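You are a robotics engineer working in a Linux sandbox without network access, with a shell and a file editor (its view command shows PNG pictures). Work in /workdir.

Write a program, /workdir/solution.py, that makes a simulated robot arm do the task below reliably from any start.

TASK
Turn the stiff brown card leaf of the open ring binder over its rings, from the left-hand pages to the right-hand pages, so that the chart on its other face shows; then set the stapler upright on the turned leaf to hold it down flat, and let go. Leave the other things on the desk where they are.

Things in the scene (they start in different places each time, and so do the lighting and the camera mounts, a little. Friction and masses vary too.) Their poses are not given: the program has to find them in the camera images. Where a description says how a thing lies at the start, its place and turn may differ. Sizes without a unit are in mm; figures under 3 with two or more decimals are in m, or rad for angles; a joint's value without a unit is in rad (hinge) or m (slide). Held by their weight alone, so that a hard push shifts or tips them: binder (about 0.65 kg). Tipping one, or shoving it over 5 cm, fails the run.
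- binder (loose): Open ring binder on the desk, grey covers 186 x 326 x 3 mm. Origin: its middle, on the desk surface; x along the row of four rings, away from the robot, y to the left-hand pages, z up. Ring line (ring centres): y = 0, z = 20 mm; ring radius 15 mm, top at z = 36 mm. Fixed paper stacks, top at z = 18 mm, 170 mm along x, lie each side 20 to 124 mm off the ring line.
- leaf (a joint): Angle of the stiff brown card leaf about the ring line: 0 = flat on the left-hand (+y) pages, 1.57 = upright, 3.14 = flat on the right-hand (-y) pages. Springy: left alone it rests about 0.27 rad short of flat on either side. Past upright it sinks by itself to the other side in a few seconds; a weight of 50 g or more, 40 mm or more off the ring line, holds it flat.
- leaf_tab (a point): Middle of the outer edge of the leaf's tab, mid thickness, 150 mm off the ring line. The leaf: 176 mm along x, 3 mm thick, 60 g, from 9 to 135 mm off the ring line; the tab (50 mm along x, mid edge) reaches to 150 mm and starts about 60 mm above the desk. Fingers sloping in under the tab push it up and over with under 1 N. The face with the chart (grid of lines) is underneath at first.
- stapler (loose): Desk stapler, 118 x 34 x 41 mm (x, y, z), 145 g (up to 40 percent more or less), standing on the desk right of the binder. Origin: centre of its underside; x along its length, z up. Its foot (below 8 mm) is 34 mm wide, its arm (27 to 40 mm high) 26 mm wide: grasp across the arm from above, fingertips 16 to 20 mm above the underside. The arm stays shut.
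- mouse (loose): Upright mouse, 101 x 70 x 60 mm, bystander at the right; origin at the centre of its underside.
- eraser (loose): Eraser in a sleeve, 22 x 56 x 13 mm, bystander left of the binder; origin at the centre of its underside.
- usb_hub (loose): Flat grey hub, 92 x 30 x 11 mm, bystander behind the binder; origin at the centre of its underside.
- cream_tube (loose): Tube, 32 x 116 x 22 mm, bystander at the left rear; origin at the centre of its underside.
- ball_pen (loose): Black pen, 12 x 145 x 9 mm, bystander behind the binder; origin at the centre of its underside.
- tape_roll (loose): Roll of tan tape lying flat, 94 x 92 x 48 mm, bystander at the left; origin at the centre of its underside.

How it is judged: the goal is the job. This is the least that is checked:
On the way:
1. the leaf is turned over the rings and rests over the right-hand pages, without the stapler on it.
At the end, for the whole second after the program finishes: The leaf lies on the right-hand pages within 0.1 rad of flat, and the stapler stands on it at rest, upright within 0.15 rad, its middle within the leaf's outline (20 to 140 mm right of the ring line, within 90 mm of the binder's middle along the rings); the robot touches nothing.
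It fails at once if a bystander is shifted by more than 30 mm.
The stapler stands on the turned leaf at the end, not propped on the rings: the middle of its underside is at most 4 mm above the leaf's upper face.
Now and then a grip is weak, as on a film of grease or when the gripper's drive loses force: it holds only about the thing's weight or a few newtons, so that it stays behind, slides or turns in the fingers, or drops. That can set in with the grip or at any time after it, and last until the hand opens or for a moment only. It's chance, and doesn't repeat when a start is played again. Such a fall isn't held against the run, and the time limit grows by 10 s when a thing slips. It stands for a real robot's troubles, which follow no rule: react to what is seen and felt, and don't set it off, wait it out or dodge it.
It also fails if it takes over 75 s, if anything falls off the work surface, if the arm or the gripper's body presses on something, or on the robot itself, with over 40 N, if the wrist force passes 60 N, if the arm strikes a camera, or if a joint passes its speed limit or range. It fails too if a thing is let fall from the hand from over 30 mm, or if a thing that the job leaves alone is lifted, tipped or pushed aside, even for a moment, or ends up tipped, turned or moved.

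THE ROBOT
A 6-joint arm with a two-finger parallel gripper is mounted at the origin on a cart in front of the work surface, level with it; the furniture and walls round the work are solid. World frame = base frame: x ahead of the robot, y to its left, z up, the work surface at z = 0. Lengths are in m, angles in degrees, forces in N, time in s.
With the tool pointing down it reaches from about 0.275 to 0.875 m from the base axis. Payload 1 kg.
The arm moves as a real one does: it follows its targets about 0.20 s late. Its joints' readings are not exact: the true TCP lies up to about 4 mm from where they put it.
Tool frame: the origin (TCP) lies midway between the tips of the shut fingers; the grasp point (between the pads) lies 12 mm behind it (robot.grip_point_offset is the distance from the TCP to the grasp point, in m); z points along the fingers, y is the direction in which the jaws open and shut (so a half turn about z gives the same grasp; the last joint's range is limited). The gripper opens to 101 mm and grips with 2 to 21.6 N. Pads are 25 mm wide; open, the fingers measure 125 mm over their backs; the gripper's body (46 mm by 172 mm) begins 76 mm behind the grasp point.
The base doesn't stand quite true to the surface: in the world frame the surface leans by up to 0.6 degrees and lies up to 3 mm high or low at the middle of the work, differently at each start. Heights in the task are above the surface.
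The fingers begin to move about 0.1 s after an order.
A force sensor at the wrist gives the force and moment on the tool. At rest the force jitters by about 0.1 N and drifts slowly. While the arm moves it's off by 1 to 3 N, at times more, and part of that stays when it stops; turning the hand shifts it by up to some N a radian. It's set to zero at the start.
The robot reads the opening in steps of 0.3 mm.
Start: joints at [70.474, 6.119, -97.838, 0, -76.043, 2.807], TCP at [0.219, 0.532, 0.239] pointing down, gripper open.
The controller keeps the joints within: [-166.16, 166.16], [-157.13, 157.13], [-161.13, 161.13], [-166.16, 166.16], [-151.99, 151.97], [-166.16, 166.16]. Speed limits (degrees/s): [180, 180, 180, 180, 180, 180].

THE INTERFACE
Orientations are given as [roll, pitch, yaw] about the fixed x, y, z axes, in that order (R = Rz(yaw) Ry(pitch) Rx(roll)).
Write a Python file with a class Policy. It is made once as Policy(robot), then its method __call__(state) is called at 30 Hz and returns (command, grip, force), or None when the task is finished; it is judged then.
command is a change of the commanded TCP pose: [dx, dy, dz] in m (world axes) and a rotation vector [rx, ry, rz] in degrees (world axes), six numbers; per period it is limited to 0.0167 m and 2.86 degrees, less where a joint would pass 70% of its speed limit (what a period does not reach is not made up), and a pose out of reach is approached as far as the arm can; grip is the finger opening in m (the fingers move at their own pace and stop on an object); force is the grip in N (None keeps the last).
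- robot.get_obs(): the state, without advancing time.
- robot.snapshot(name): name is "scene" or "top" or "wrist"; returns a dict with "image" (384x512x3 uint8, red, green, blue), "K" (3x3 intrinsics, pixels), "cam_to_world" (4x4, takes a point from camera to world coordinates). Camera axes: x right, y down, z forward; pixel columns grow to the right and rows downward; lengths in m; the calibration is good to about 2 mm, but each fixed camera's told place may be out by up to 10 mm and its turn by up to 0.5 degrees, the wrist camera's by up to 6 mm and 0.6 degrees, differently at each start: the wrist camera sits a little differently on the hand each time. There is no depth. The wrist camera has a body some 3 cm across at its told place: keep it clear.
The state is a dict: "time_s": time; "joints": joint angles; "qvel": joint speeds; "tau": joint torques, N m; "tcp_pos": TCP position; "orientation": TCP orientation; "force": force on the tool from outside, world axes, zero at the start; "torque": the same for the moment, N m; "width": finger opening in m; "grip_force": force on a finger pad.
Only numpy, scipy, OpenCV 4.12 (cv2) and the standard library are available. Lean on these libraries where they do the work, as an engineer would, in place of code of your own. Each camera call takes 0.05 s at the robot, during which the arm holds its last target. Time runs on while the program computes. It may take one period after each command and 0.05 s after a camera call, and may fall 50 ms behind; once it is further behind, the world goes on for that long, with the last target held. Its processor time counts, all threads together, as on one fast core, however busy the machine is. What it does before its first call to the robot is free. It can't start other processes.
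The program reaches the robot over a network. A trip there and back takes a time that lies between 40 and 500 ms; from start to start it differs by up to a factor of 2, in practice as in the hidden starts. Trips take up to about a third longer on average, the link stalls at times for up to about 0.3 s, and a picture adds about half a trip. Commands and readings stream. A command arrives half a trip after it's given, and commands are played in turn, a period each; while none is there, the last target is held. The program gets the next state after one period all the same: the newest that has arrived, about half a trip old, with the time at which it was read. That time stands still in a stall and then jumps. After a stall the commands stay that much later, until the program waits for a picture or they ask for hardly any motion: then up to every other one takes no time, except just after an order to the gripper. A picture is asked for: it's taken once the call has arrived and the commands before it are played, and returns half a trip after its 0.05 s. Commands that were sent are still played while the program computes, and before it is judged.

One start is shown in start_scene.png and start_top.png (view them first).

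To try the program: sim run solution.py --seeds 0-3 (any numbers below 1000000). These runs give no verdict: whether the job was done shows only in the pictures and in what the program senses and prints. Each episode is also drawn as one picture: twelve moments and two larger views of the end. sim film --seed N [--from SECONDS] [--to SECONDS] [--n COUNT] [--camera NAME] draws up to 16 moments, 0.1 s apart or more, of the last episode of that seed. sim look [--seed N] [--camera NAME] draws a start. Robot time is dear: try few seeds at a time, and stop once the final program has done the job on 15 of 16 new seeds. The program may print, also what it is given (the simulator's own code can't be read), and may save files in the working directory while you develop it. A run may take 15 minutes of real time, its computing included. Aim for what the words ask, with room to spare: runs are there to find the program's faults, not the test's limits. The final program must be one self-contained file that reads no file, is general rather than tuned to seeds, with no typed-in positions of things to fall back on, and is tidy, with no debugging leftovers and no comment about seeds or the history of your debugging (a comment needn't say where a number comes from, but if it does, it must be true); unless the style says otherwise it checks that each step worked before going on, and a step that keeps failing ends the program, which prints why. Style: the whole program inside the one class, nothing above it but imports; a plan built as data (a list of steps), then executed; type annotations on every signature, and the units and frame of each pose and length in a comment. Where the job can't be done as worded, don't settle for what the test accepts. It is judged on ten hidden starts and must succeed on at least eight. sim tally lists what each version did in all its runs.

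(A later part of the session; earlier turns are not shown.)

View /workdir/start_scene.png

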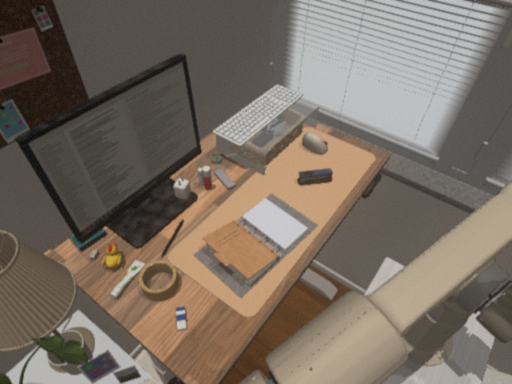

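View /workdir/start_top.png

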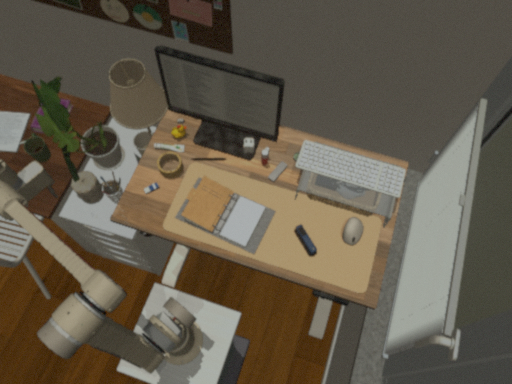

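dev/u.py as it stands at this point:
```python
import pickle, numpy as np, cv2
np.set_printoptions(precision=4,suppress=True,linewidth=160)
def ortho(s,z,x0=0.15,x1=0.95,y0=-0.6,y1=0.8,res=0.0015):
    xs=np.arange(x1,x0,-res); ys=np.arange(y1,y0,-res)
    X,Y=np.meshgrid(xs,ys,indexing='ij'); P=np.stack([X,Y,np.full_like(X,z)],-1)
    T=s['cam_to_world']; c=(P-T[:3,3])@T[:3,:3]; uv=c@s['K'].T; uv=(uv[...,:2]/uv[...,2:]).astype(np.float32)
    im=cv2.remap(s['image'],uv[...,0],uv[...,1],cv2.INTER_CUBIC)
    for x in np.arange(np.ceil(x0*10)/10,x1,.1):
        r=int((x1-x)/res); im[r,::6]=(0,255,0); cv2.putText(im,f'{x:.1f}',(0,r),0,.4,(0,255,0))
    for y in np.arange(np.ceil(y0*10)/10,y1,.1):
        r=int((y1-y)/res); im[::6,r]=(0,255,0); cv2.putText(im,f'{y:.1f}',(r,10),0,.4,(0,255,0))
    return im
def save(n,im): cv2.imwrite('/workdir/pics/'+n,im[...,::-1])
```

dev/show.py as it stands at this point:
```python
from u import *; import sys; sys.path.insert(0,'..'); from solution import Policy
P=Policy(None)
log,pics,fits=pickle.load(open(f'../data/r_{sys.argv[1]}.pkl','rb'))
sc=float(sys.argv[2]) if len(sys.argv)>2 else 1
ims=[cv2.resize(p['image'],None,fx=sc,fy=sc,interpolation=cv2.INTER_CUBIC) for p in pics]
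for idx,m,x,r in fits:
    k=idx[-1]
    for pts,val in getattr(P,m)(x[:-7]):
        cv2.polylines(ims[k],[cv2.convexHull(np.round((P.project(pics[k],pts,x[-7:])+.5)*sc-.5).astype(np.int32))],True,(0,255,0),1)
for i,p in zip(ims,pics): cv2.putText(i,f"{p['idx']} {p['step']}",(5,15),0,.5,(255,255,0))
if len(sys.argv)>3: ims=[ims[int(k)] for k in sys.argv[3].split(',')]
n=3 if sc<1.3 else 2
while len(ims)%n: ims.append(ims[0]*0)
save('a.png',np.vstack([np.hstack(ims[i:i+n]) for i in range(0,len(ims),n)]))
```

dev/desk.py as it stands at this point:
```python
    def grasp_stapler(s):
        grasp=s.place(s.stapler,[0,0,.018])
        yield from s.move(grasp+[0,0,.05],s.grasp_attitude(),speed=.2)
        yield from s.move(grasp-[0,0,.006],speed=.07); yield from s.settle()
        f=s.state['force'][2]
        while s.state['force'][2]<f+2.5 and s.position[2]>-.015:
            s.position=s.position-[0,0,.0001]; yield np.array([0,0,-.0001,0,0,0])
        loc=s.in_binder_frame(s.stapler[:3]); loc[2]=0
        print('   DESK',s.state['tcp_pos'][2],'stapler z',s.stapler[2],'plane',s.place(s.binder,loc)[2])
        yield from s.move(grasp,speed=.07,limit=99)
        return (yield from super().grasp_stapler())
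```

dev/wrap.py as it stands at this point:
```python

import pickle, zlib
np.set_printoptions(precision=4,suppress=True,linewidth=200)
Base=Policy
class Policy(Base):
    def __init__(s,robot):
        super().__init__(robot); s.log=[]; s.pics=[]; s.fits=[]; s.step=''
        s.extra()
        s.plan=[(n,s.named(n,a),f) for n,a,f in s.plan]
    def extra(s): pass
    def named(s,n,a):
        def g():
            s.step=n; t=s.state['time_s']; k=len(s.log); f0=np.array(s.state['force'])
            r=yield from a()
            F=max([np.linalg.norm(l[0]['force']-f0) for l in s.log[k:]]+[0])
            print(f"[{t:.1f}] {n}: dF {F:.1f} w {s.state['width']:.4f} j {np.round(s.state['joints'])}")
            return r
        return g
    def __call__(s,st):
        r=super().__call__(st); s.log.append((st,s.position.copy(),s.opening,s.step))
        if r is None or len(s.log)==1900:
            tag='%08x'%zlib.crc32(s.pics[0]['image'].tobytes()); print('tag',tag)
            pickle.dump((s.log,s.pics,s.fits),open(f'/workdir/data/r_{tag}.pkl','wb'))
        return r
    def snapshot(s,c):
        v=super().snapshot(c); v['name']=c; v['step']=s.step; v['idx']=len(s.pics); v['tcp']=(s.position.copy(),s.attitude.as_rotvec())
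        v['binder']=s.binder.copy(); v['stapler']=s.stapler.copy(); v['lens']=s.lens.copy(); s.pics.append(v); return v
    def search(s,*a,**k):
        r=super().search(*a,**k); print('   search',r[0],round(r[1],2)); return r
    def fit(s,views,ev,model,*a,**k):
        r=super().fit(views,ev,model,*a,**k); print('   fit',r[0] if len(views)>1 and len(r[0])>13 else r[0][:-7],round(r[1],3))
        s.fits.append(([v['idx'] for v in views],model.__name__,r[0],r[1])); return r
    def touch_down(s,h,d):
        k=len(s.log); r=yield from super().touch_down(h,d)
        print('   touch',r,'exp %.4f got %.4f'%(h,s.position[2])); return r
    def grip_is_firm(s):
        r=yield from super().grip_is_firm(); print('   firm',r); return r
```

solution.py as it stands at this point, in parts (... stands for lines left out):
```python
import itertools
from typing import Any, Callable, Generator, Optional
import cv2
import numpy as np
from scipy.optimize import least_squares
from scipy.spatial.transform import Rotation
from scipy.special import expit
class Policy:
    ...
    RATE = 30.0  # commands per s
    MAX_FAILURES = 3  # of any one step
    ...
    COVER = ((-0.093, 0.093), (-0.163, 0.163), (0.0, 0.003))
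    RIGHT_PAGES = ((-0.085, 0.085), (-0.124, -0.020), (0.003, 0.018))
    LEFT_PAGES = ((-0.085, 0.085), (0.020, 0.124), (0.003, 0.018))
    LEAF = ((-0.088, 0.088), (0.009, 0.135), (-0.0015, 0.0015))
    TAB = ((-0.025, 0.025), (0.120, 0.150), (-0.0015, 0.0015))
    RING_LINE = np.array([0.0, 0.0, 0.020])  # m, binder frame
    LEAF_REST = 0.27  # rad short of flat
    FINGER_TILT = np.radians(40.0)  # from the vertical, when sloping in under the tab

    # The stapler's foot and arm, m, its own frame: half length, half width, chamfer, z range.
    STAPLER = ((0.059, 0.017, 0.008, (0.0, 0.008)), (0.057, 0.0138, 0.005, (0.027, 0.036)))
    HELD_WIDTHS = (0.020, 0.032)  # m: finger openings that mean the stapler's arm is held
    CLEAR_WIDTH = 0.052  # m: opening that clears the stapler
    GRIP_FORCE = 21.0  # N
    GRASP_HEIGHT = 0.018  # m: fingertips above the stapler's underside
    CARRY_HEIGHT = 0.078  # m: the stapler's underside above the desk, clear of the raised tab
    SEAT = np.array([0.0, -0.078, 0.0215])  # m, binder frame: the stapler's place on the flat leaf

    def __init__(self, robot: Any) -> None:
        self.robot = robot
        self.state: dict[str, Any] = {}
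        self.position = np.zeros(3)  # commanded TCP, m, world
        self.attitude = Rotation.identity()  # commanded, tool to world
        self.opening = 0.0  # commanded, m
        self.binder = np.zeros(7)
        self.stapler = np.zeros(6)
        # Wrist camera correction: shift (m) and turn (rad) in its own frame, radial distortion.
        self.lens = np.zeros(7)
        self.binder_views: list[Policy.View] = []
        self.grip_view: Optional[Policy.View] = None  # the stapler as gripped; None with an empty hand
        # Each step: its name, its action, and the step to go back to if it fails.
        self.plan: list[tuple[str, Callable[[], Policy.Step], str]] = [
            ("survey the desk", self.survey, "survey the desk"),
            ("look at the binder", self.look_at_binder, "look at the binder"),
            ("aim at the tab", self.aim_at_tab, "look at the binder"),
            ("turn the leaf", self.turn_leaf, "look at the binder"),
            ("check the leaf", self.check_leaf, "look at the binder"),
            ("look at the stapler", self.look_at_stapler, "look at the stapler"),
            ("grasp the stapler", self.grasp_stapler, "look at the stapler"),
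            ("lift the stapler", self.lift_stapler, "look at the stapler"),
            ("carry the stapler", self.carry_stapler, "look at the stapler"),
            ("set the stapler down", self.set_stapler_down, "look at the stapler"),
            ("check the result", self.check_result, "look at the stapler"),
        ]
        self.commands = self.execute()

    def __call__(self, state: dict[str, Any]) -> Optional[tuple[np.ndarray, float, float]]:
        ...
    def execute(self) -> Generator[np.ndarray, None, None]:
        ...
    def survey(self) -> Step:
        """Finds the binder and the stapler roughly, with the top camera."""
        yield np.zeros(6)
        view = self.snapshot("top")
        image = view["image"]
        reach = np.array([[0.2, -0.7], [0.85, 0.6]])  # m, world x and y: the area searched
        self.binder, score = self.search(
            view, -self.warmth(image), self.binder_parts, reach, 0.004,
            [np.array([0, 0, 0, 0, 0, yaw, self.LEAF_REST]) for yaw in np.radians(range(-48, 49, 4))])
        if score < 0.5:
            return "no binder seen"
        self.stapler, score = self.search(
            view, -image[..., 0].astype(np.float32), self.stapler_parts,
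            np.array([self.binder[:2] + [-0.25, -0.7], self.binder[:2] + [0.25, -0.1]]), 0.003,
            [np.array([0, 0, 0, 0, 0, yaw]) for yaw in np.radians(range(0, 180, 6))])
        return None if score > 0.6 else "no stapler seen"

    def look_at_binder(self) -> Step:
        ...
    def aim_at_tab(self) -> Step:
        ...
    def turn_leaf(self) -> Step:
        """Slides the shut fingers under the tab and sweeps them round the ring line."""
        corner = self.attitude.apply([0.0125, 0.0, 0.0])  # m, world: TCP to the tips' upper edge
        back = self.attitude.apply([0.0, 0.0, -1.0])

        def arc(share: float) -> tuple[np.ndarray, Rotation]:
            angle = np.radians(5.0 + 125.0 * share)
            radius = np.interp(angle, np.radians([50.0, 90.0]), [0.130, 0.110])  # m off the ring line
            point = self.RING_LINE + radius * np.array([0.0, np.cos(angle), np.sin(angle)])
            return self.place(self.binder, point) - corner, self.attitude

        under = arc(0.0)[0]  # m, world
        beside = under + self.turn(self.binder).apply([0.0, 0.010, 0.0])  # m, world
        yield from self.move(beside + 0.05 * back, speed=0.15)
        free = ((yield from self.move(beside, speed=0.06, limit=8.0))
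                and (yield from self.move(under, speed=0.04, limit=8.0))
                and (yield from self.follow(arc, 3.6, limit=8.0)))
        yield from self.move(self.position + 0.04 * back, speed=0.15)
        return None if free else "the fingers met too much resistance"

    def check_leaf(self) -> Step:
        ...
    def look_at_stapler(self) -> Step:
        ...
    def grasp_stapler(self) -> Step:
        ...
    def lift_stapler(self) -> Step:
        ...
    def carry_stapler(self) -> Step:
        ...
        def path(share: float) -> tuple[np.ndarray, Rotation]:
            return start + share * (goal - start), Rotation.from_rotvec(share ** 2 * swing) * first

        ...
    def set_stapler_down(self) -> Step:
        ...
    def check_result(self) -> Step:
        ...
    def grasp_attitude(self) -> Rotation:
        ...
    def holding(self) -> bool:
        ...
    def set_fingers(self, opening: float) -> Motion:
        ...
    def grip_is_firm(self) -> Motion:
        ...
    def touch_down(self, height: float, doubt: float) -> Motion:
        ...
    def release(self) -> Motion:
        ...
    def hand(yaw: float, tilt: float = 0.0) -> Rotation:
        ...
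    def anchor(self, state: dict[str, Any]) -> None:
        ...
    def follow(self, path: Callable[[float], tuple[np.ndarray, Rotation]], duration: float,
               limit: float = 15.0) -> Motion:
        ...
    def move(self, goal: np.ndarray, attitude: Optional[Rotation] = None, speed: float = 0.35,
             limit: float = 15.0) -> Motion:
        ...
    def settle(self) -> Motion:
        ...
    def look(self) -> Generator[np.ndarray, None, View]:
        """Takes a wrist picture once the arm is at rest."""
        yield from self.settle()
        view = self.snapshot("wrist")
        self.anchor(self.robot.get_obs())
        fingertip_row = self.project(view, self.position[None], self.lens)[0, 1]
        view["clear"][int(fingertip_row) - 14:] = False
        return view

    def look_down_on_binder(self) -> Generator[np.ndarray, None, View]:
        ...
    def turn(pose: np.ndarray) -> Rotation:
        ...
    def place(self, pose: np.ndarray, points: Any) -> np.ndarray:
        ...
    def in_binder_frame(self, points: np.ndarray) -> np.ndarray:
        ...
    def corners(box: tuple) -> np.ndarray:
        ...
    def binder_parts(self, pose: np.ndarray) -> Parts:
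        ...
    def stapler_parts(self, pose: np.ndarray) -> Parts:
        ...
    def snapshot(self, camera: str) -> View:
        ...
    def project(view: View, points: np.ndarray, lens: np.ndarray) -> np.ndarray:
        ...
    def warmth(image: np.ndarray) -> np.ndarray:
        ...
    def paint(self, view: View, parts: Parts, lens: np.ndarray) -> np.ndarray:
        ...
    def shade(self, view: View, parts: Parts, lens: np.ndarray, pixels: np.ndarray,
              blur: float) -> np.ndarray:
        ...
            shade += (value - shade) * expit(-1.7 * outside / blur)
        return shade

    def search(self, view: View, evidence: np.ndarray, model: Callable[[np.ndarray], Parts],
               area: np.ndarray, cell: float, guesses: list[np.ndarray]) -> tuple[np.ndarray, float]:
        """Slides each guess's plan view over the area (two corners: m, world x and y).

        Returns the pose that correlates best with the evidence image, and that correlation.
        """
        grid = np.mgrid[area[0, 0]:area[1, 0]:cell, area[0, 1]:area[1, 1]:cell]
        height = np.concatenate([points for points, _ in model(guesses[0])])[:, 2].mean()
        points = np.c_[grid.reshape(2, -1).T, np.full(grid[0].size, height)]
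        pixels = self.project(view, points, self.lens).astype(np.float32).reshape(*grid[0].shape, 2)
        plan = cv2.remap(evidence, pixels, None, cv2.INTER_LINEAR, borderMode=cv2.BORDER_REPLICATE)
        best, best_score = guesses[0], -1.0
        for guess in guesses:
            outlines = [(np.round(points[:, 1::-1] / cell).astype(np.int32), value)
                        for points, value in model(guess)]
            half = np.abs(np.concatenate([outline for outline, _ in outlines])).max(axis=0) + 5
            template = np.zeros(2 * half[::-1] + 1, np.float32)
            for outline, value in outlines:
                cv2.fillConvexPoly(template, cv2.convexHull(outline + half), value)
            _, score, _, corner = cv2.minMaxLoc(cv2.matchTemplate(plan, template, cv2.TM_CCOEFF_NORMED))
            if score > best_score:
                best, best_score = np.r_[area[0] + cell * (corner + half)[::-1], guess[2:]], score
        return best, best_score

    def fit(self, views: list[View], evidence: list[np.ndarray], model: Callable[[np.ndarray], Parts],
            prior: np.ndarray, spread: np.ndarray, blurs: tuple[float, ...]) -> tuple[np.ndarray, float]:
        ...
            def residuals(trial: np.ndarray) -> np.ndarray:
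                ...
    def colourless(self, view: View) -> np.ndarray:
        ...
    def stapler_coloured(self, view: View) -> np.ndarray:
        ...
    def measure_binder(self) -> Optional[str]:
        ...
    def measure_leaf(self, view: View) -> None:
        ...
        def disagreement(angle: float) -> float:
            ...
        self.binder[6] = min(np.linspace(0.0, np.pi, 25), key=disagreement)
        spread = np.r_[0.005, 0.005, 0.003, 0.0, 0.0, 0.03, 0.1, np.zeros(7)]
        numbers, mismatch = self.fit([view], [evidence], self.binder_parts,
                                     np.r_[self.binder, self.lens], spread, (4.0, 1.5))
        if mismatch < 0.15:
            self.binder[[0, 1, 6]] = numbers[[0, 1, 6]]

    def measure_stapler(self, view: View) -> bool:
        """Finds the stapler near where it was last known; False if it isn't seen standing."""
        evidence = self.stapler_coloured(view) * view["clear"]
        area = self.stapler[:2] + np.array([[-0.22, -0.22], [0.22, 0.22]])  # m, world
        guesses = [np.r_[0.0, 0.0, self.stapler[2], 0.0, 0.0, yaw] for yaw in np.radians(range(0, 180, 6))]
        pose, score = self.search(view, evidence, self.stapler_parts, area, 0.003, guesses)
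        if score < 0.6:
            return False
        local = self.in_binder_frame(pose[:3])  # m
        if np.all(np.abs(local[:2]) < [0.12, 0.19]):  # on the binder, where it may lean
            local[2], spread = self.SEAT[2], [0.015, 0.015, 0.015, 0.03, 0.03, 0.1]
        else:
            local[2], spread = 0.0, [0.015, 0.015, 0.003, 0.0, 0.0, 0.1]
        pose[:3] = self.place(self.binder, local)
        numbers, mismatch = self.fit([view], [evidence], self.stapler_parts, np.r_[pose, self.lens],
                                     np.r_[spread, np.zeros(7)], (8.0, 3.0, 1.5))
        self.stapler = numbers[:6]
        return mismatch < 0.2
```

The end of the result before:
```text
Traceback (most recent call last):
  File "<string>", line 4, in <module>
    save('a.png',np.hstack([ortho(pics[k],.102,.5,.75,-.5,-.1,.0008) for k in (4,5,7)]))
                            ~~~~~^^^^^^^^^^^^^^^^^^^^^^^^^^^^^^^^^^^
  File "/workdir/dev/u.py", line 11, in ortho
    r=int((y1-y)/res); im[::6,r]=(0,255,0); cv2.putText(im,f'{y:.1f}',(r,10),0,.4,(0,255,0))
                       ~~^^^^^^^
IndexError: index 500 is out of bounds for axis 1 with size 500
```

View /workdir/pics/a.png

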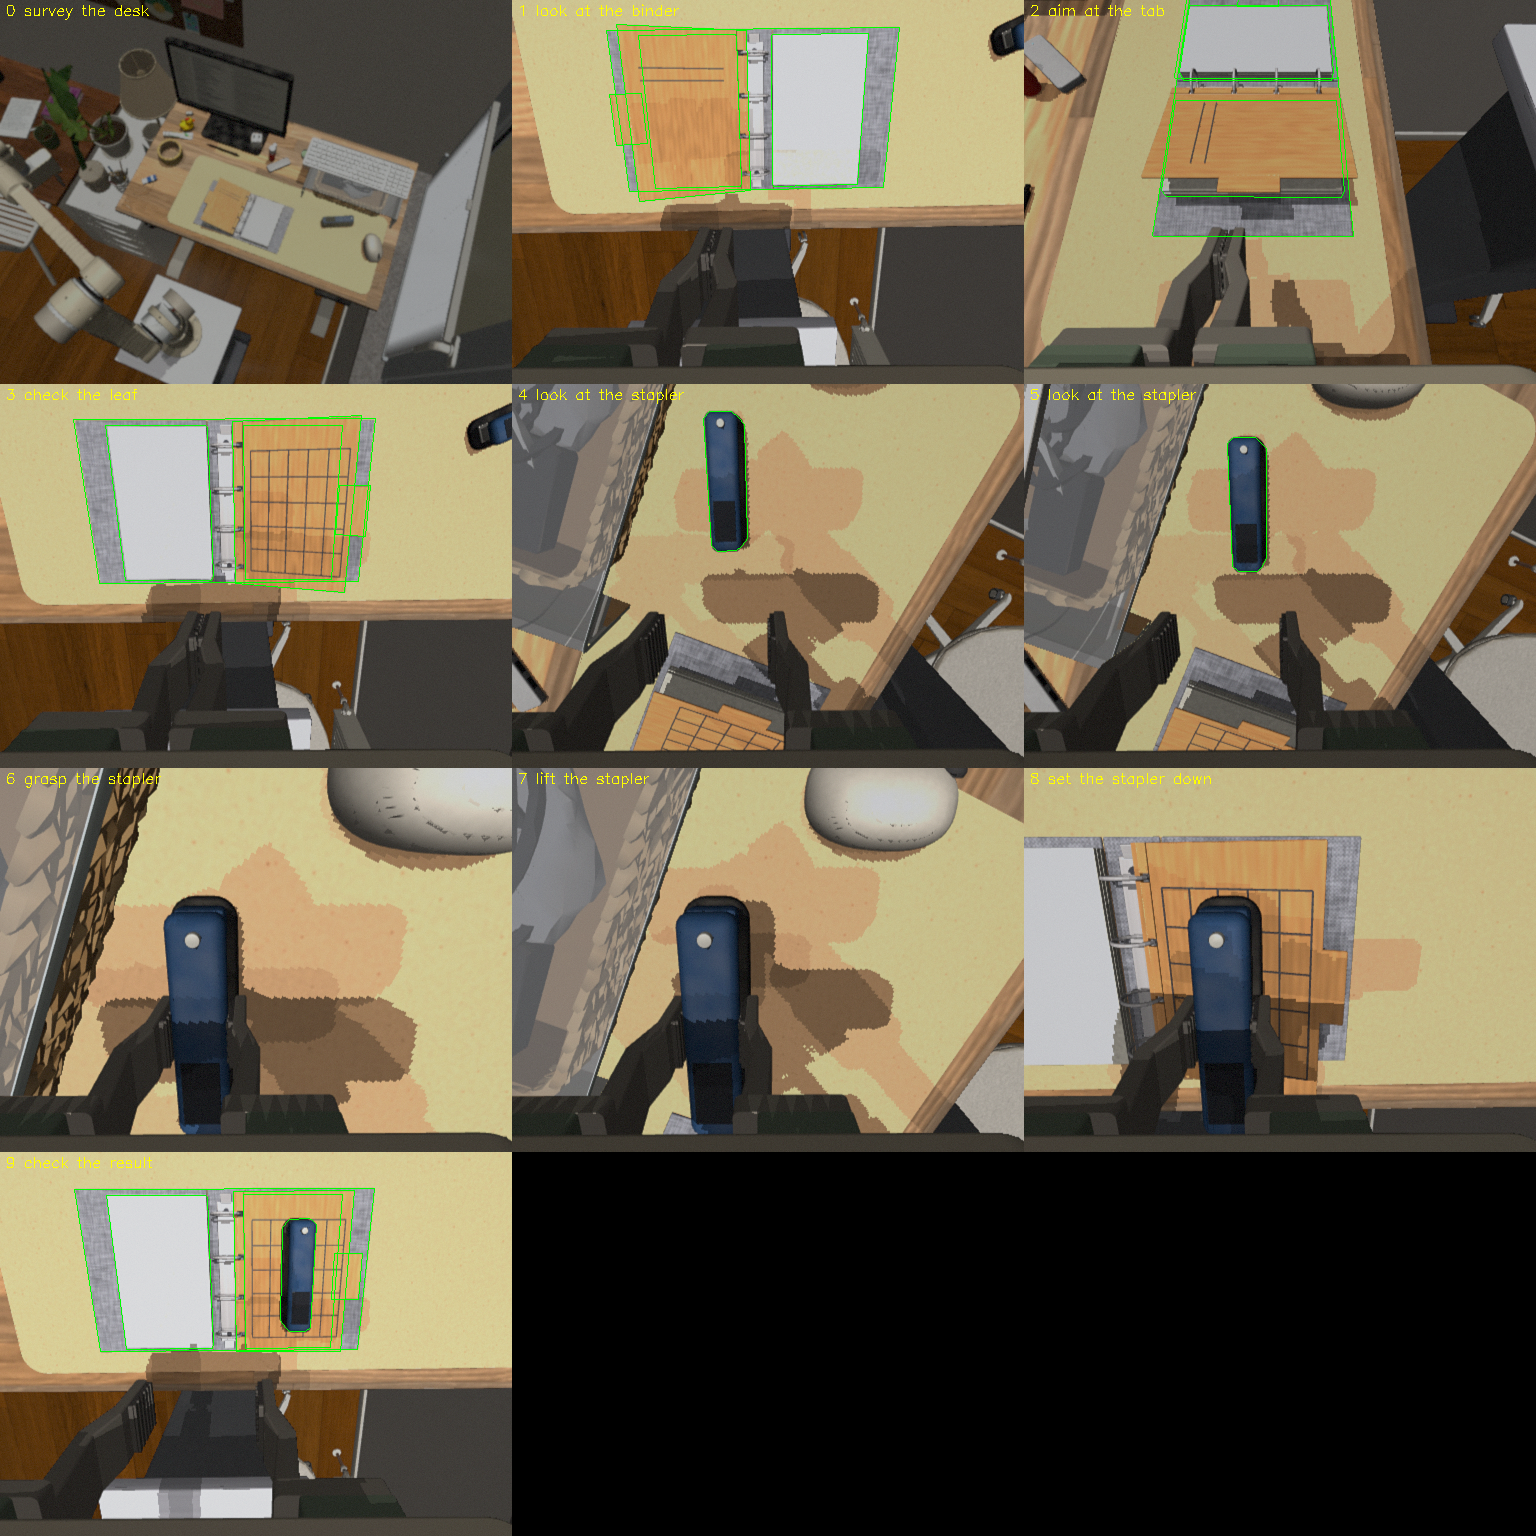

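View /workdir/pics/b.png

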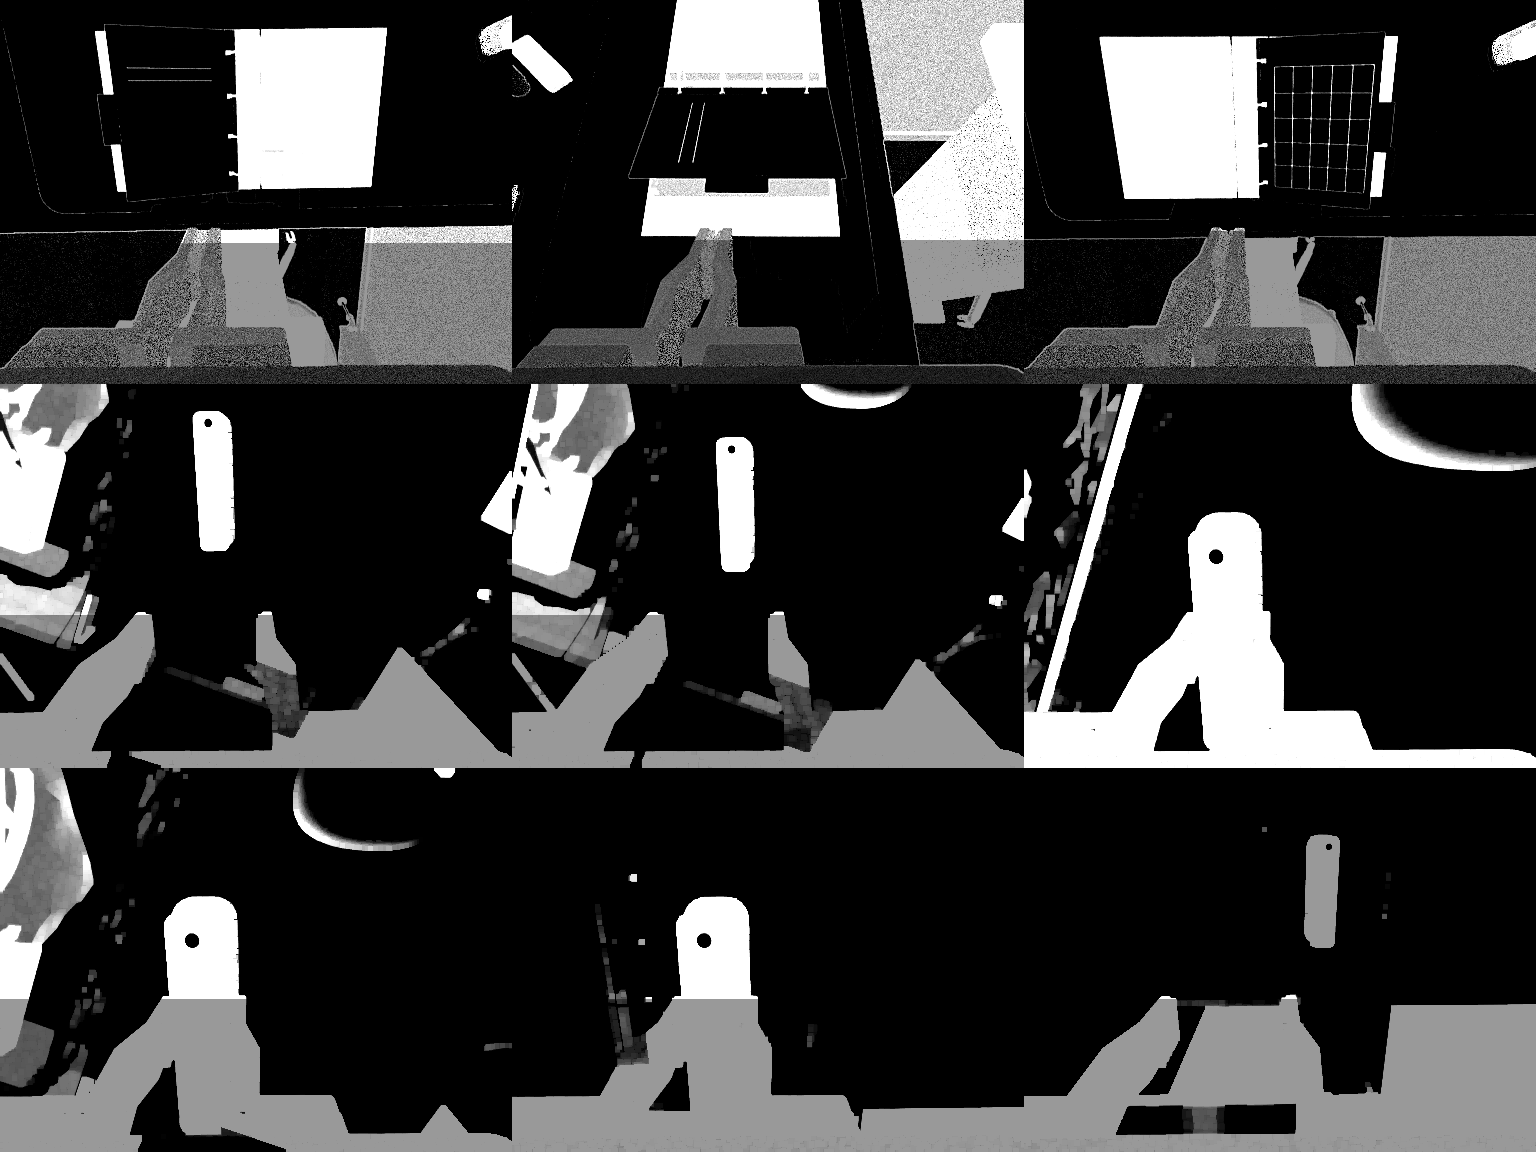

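```bash
cd /workdir/dev; python3 -c "
from u import *
log,pics,fits=pickle.load(open('../data/r_4b97a5e3.pkl','rb'))
save('a.png',np.hstack([ortho(pics[k],.102,.51,.75,-.51,-.11,.0008) for k in (4,5,7)]))"
cd ..; python3 - <<'E'
s=open('solution.py').read()
def rep(a,b):
    global s
    assert s.count(a)==1,a
    s=s.replace(a,b)
rep('''    GRASP_HEIGHT = 0.018  # m: fingertips above the stapler's underside
''','''    # m: fingertips above the stapler's underside. The pads span the whole arm, and the gripper's
    # body stays above the keyboard stand, which it overhangs when the stapler is near it.
    GRASP_HEIGHT = 0.024
''')
rep("np.array([0.0, -0.078, 0.0215])","np.array([-0.012, -0.078, 0.0215])")
rep('''            return start + share * (goal - start), Rotation.from_rotvec(share ** 2 * swing) * first
''','''            bow = np.array([-0.025, 0.0, 0.0]) * np.sin(np.pi * share)  # m, world: towards the robot
            return start + share * (goal - start) + bow, Rotation.from_rotvec(share ** 2 * swing) * first
''')
rep("int(fingertip_row) - 14:","int(fingertip_row) - 22:")
rep("0.04 * back, speed=0.15)","0.04 * back, speed=0.15, limit=np.inf)")
rep("[0.015, 0.015, 0.003, 0.0, 0.0, 0.1]","[0.015, 0.015, 0.0, 0.0, 0.0, 0.1]")
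open('solution.py','w').write(s)
E
cat solution.py dev/wrap.py dev/desk.py | sed 's/grasp=s.place(s.stapler,\[0,0,.018\])/grasp=s.place(s.stapler,[0,0,.016])/' > dev/run.py; sim run dev/run.py --seeds 20,17
```

View /workdir/pics/a.png

```text
seed 20: stopped at 37.53 s: the arm or the gripper's body pressed on something with over 40 N (gripper body/arm wrist3 on monitor_c5) (37.53 s, 0.58 s of it while the program computed)
  peaks (forces smoothed over 0.04 s; joint_speed as a share of its limit): {'wrist_N': 43.08, 'joint_speed': 0.74}
  printed:
       search [0.488 0.04  0.    0.    0.    0.    0.27 ] 0.83
       search [ 0.511  -0.258   0.      0.      0.      2.1991] 0.83
    [0.0] survey the desk: dF 0.0 w 0.1007 j [ 70.   6. -98.   0. -76.   3.]
       fit [0.4929 0.0485 0.0001 0.0008 0.0002 0.0212 0.289 ] 0.028
    [0.0] look at the binder: dF 3.5 w 0.0005 j [   9.  -12. -115.   -0.  -77.    9.]
       fit [ 0.4946  0.0497 -0.0008 -0.0003  0.001   0.0209  0.2835  0.0006  0.0012  0.0005 -0.0014  0.0005 -0.0001 -0.0066] 0.046
    [3.3] aim at the tab: dF 3.2 w 0.0005 j [ 44.  26. -96. -28. -88. 142.]
    [6.3] turn the leaf: dF 1.9 w 0.0005 j [  23.   13. -118.  -39.  -71.  132.]
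       fit [ 0.4945  0.0497 -0.0001 -0.0003  0.001   0.0211  2.84  ] 0.031
    [13.7] check the leaf: dF 2.9 w 0.0005 j [  10.  -11. -114.   -0.  -77.    9.]
       search [ 0.576  -0.127   0.      0.      0.      1.5708] 0.93
       fit [ 0.6059 -0.1262  0.0291  0.0006  0.0006  1.596 ] 0.002
       search [ 0.5989 -0.1752  0.0291  0.      0.      1.0472] 1.0
       fit [ 0.6492 -0.2626 -0.0008  0.      0.      1.0101] 0.13
       search [ 0.5132 -0.2516 -0.0008  0.      0.      2.1991] 0.86
       fit [ 0.513  -0.2513 -0.0007  0.      0.      2.1287] 0.121
    [16.3] look at the stapler: dF 4.3 w 0.0519 j [-24.  25. -83.   0. -72. -81.]
    24.5 s: 'look at the stapler' failed: the stapler is not seen standing
       search [ 0.602  -0.2913 -0.0007  0.      0.      1.6755] 0.96
       fit [ 0.602  -0.2913 -0.0008  0.      0.      1.6755] 1.0
       search [ 0.616  -0.1933 -0.0008  0.      0.      0.1047] 1.0
       fit [ 0.5597 -0.2709 -0.0009  0.      0.      0.1821] 0.116
       search [ 0.6397 -0.2389 -0.0009  0.      0.      0.1047] 1.0
       fit [ 0.6397 -0.2389 -0.0009  0.      0.      0.1047] 1.0
    [24.5] look at the stapler: dF 3.2 w 0.0519 j [ -26.   11. -101.    0.  -68.  -36.]
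    32.7 s: 'look at the stapler' failed: the stapler is not seen standing
       search [ 0.7827 -0.1169 -0.0009  0.      0.      0.    ] 0.79
       fit [ 0.7823 -0.1121 -0.001   0.      0.     -0.0184] 0.207
       search [ 0.9253 -0.0651 -0.001   0.      0.      0.5236] 1.0
       fit [ 0.9253 -0.0651 -0.0012  0.      0.      0.5236] 1.0
seed 17: ran (32.97 s, 0.72 s of it while the program computed)
  peaks (forces smoothed over 0.04 s; joint_speed as a share of its limit): {'wrist_N': 1.38, 'joint_speed': 0.58}
  printed:
       search [ 0.432   0.072   0.      0.      0.     -0.0698  0.27  ] 0.84
       search [ 0.443  -0.277   0.      0.      0.      0.6283] 0.95
    [0.0] survey the desk: dF 0.0 w 0.1007 j [ 70.   6. -99.   0. -76.   3.]
       fit [ 0.4507  0.0674  0.0017  0.0043  0.0002 -0.0725  0.2671] 0.031
    [0.0] look at the binder: dF 5.1 w 0.0005 j [  16.  -20. -121.   -0.  -79.   20.]
       fit [ 0.4479  0.0707  0.0015  0.0077  0.0015 -0.0762  0.2607  0.0008 -0.0021 -0.0016  0.0014  0.003  -0.0016 -0.0025] 0.045
    [3.7] aim at the tab: dF 2.7 w 0.0005 j [ 47.  26. -96. -26. -90. 144.]
    [6.5] turn the leaf: dF 2.4 w 0.0005 j [  28.    8. -122.  -36.  -75.  135.]
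       fit [ 0.4481  0.0707  0.002   0.0077  0.0015 -0.0737  2.8425] 0.036
    [13.6] check the leaf: dF 3.4 w 0.0005 j [  14.  -17. -119.   -0.  -78.   18.]
       search [ 0.469 -0.143  0.     0.     0.     0.   ] 1.0
       fit [ 0.469  -0.143  -0.0002  0.      0.      0.    ] 1.0
       search [ 0.561  -0.165  -0.0002  0.      0.      0.    ] 1.0
       fit [ 0.561  -0.165  -0.0005  0.      0.      0.    ] 1.0
       search [ 0.458  -0.28   -0.0005  0.      0.      0.733 ] 0.89
       fit [ 0.4563 -0.28   -0.0013  0.      0.      0.6635] 0.091
    [16.1] look at the stapler: dF 3.5 w 0.0519 j [ -15.   -0. -100.   -0.  -80.  -15.]
    21.4 s: 'look at the stapler' failed: the stapler is not seen standing
       search [ 0.4163 -0.149  -0.0013  0.      0.      0.    ] 1.0
       fit [ 0.4147 -0.2312 -0.0002  0.      0.     -0.0851] 0.294
       search [ 0.4287 -0.1362 -0.0002  0.      0.      0.    ] 1.0
       fit [ 0.4287 -0.1362 -0.0001  0.      0.      0.    ] 1.0
       search [ 0.4967 -0.1312 -0.0001  0.      0.      0.    ] 1.0
       fit [ 0.4967 -0.1312 -0.0002  0.      0.      0.    ] 1.0
    [21.4] look at the stapler: dF 4.7 w 0.0519 j [ -16.  -20. -117.   -0.  -83.  -16.]
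    26.2 s: 'look at the stapler' failed: the stapler is not seen standing
       search [ 0.5857 -0.2462 -0.0002  0.      0.      0.733 ] 1.0
       fit [ 0.5857 -0.2461 -0.0011  0.      0.      0.733 ] 1.0
       search [ 0.6267 -0.2021 -0.0011  0.      0.      0.3142] 1.0
       fit [ 0.4561 -0.2808 -0.0008  0.      0.      0.6588] 0.106
       search [ 0.4101 -0.1438 -0.0008  0.      0.      0.    ] 1.0
       fit [ 0.4131 -0.2243 -0.0002  0.      0.     -0.0616] 0.306
    [26.2] look at the stapler: dF 3.7 w 0.0519 j [ -34.    2. -111.   -0.  -67.  -71.]
    31.3 s: 'look at the stapler' failed: the stapler is not seen standing
    Giving up: 'look at the stapler' failed 3 times.
    tag d898ec05
seed 17 drawn, picture: /workdir/pics/film_7_17.png
seed 20 drawn, picture: /workdir/pics/film_7_20.png
2 run
```

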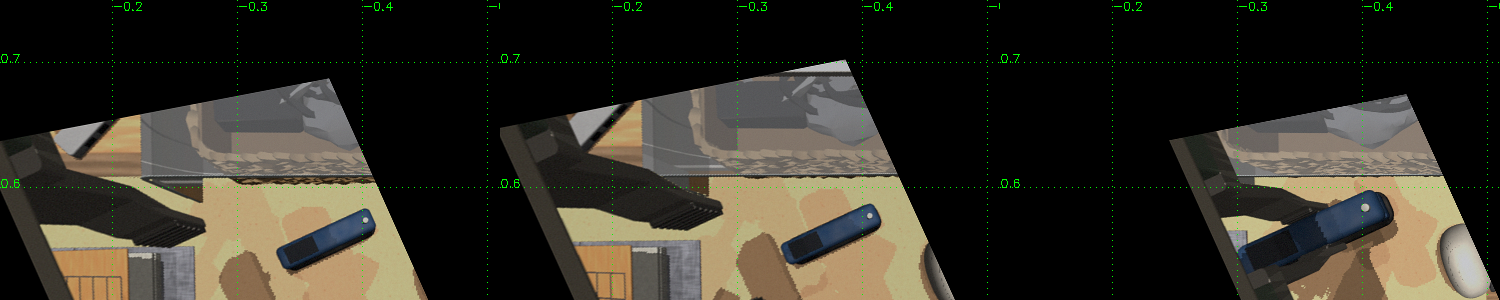

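```bash
cd /workdir; python3 - <<'E'
s=open('solution.py').read()
def rep(a,b):
    global s
    assert s.count(a)==1,a
    s=s.replace(a,b)
rep("view, -self.warmth(image), self","view, -5.0 * self.warmth(image), self")
rep("view, -image[..., 0].astype(np.float32), self","view, image[..., 0].astype(np.float32) / -100.0, self")
rep('''cv2.INTER_LINEAR, borderMode=cv2.BORDER_REPLICATE)
''','''cv2.INTER_LINEAR)
        plan += 0.2 * (np.indices(plan.shape).sum(axis=0) % 2)  # dither: blank areas must score low
''')
rep('''        Returns the pose that correlates best with the evidence image, and that correlation.
''','''        The evidence image is about 1 higher on the thing than round it. Returns the pose that
        correlates best with it, and that correlation.
''')
i=s.index('    def measure_stapler')
s=s[:i]+'''    def measure_stapler(self, view: View) -> bool:
        """Updates the stapler's pose, if it is seen near where it was last known."""
        evidence = self.stapler_coloured(view) * view["clear"]
        area = self.stapler[:2] + np.array([[-0.19, -0.19], [0.19, 0.19]])  # m, world
        guesses = [np.r_[0.0, 0.0, self.stapler[2], 0.0, 0.0, yaw] for yaw in np.radians(range(0, 180, 6))]
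        pose, score = self.search(view, evidence, self.stapler_parts, area, 0.003, guesses)
        if score < 0.65:
            return False
        local = self.in_binder_frame(pose[:3])  # m
        if np.all(np.abs(local[:2]) < [0.11, 0.18]):  # on the binder, where it may lean
            local[2], spread = self.SEAT[2], [0.015, 0.015, 0.015, 0.03, 0.03, 0.1]
        else:
            local[2], spread = 0.0, [0.015, 0.015, 0.0, 0.0, 0.0, 0.1]
        pose[:3] = self.place(self.binder, local)
        numbers, mismatch = self.fit([view], [evidence], self.stapler_parts, np.r_[pose, self.lens],
                                     np.r_[spread, np.zeros(7)], (8.0, 3.0, 1.5))
        outline = self.project(view, self.stapler_parts(numbers[:6])[0][0], self.lens)
        in_sight = np.all((outline >= 0) & (outline < [evidence.shape[1], view["clear"][:, 0].sum()]))
        if mismatch > 0.18 or not in_sight or np.linalg.norm(numbers[:3] - pose[:3]) > 0.04:
            return False
        self.stapler = numbers[:6]
        return True
'''
open('solution.py','w').write(s)
w=open('dev/wrap.py').read()
w=w.replace("""            return r
        return g""","""            s.dump(); return r
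        return g
    def dump(s):
        s.tag='%08x'%zlib.crc32(s.pics[0]['image'].tobytes())
        if s.step in('look at the stapler','check the result') or not s.plan: pickle.dump((s.log,s.pics,s.fits),open(f'/workdir/data/r_{s.tag}.pkl','wb'))""")
w=w.replace("""        if r is None or len(s.log)==1900:
            tag='%08x'%zlib.crc32(s.pics[0]['image'].tobytes()); print('tag',tag)
            pickle.dump((s.log,s.pics,s.fits),open(f'/workdir/data/r_{tag}.pkl','wb'))
""","""        if len(s.log)==5: print('tag',s.tag)
        if r is None: s.plan=[]; s.dump()
""")
open('dev/wrap.py','w').write(w)
E
cd dev; cat > t4.py <<'E'
from u import *; import sys,time; sys.path.insert(0,'..'); from solution import Policy as B
class P(B):
    def search(s,*a):
        r=super().search(*a); s.o+=f' search {r[0][[0,1,5]]} {r[1]:.2f}'; return r
    def fit(s,*a):
        r=super().fit(*a); s.o+=f' fit {r[0][:6]} {r[1]:.3f}'; return r
for tag in sys.argv[1:]:
  log,pics,fits=pickle.load(open(f'../data/r_{tag}.pkl','rb'))
  class R:
    def snapshot(s,n): return pics[0]
  p=P(R()); p.o=''; list(p.survey()); print(tag,p.o)
  for v in pics:
    if v['step'] in('look at the stapler','check the result'):
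      v['clear'][:]=v['clear'][:,:1]
      p.o=''; p.binder=v['binder'].copy(); p.lens=v['lens']; p.stapler=v['stapler'].copy(); print(v['idx'],p.measure_stapler(v),p.o)
E
python3 t4.py d898ec05 4b97a5e3; python3 show.py d898ec05 1 1,2,3,4,6,12
```

View /workdir/pics/a.png

```text
d898ec05  search [ 0.432   0.072  -0.0698] 0.83 search [ 0.443  -0.277   0.6283] 0.92
4 True  search [ 0.457 -0.281  0.733] 0.86 fit [ 0.4567 -0.281  -0.0013  0.      0.      0.6671] 0.130
5 True  search [ 0.462  -0.273   0.6283] 0.81 fit [ 0.4574 -0.2794 -0.0012  0.      0.      0.6763] 0.098
6 False  search [ 0.458 -0.28   0.733] 0.86 fit [ 0.4563 -0.28   -0.0013  0.      0.      0.6635] 0.091
7 True  search [ 0.4583 -0.281   0.733 ] 0.86 fit [ 0.4573 -0.2809 -0.0013  0.      0.      0.6678] 0.114
8 True  search [ 0.4587 -0.2772  0.733 ] 0.86 fit [ 0.4579 -0.2797 -0.0013  0.      0.      0.6726] 0.085
9 False  search [ 0.2957 -0.0982  1.5708] 0.79 fit [ 0.2955 -0.0961  0.0003  0.      0.      1.5742] 0.183
10 True  search [ 0.4687 -0.2672  0.5236] 0.65 fit [ 0.4569 -0.2802 -0.0012  0.      0.      0.6734] 0.108
11 False  search [ 0.4617 -0.2771  0.733 ] 0.81 fit [ 0.4562 -0.281  -0.0013  0.      0.      0.6672] 0.110
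12 True  search [ 0.4551 -0.2818  0.733 ] 0.86 fit [ 0.4573 -0.2808 -0.0013  0.      0.      0.6652] 0.125
4b97a5e3  search [ 0.444 -0.028  0.   ] 0.78 search [ 0.545  -0.35    1.9897] 0.89
4 True  search [ 0.559  -0.363   1.9897] 0.88 fit [ 0.5594 -0.3628 -0.0041  0.      0.      2.0014] 0.139
5 True  search [ 0.5592 -0.3606  1.9897] 0.91 fit [ 0.5595 -0.3627 -0.0041  0.      0.      1.9954] 0.112
9 True  search [ 0.4601 -0.1178  0.    ] 0.88 fit [ 0.4624 -0.1174  0.0147 -0.0222 -0.0167  0.0154] 0.033
```

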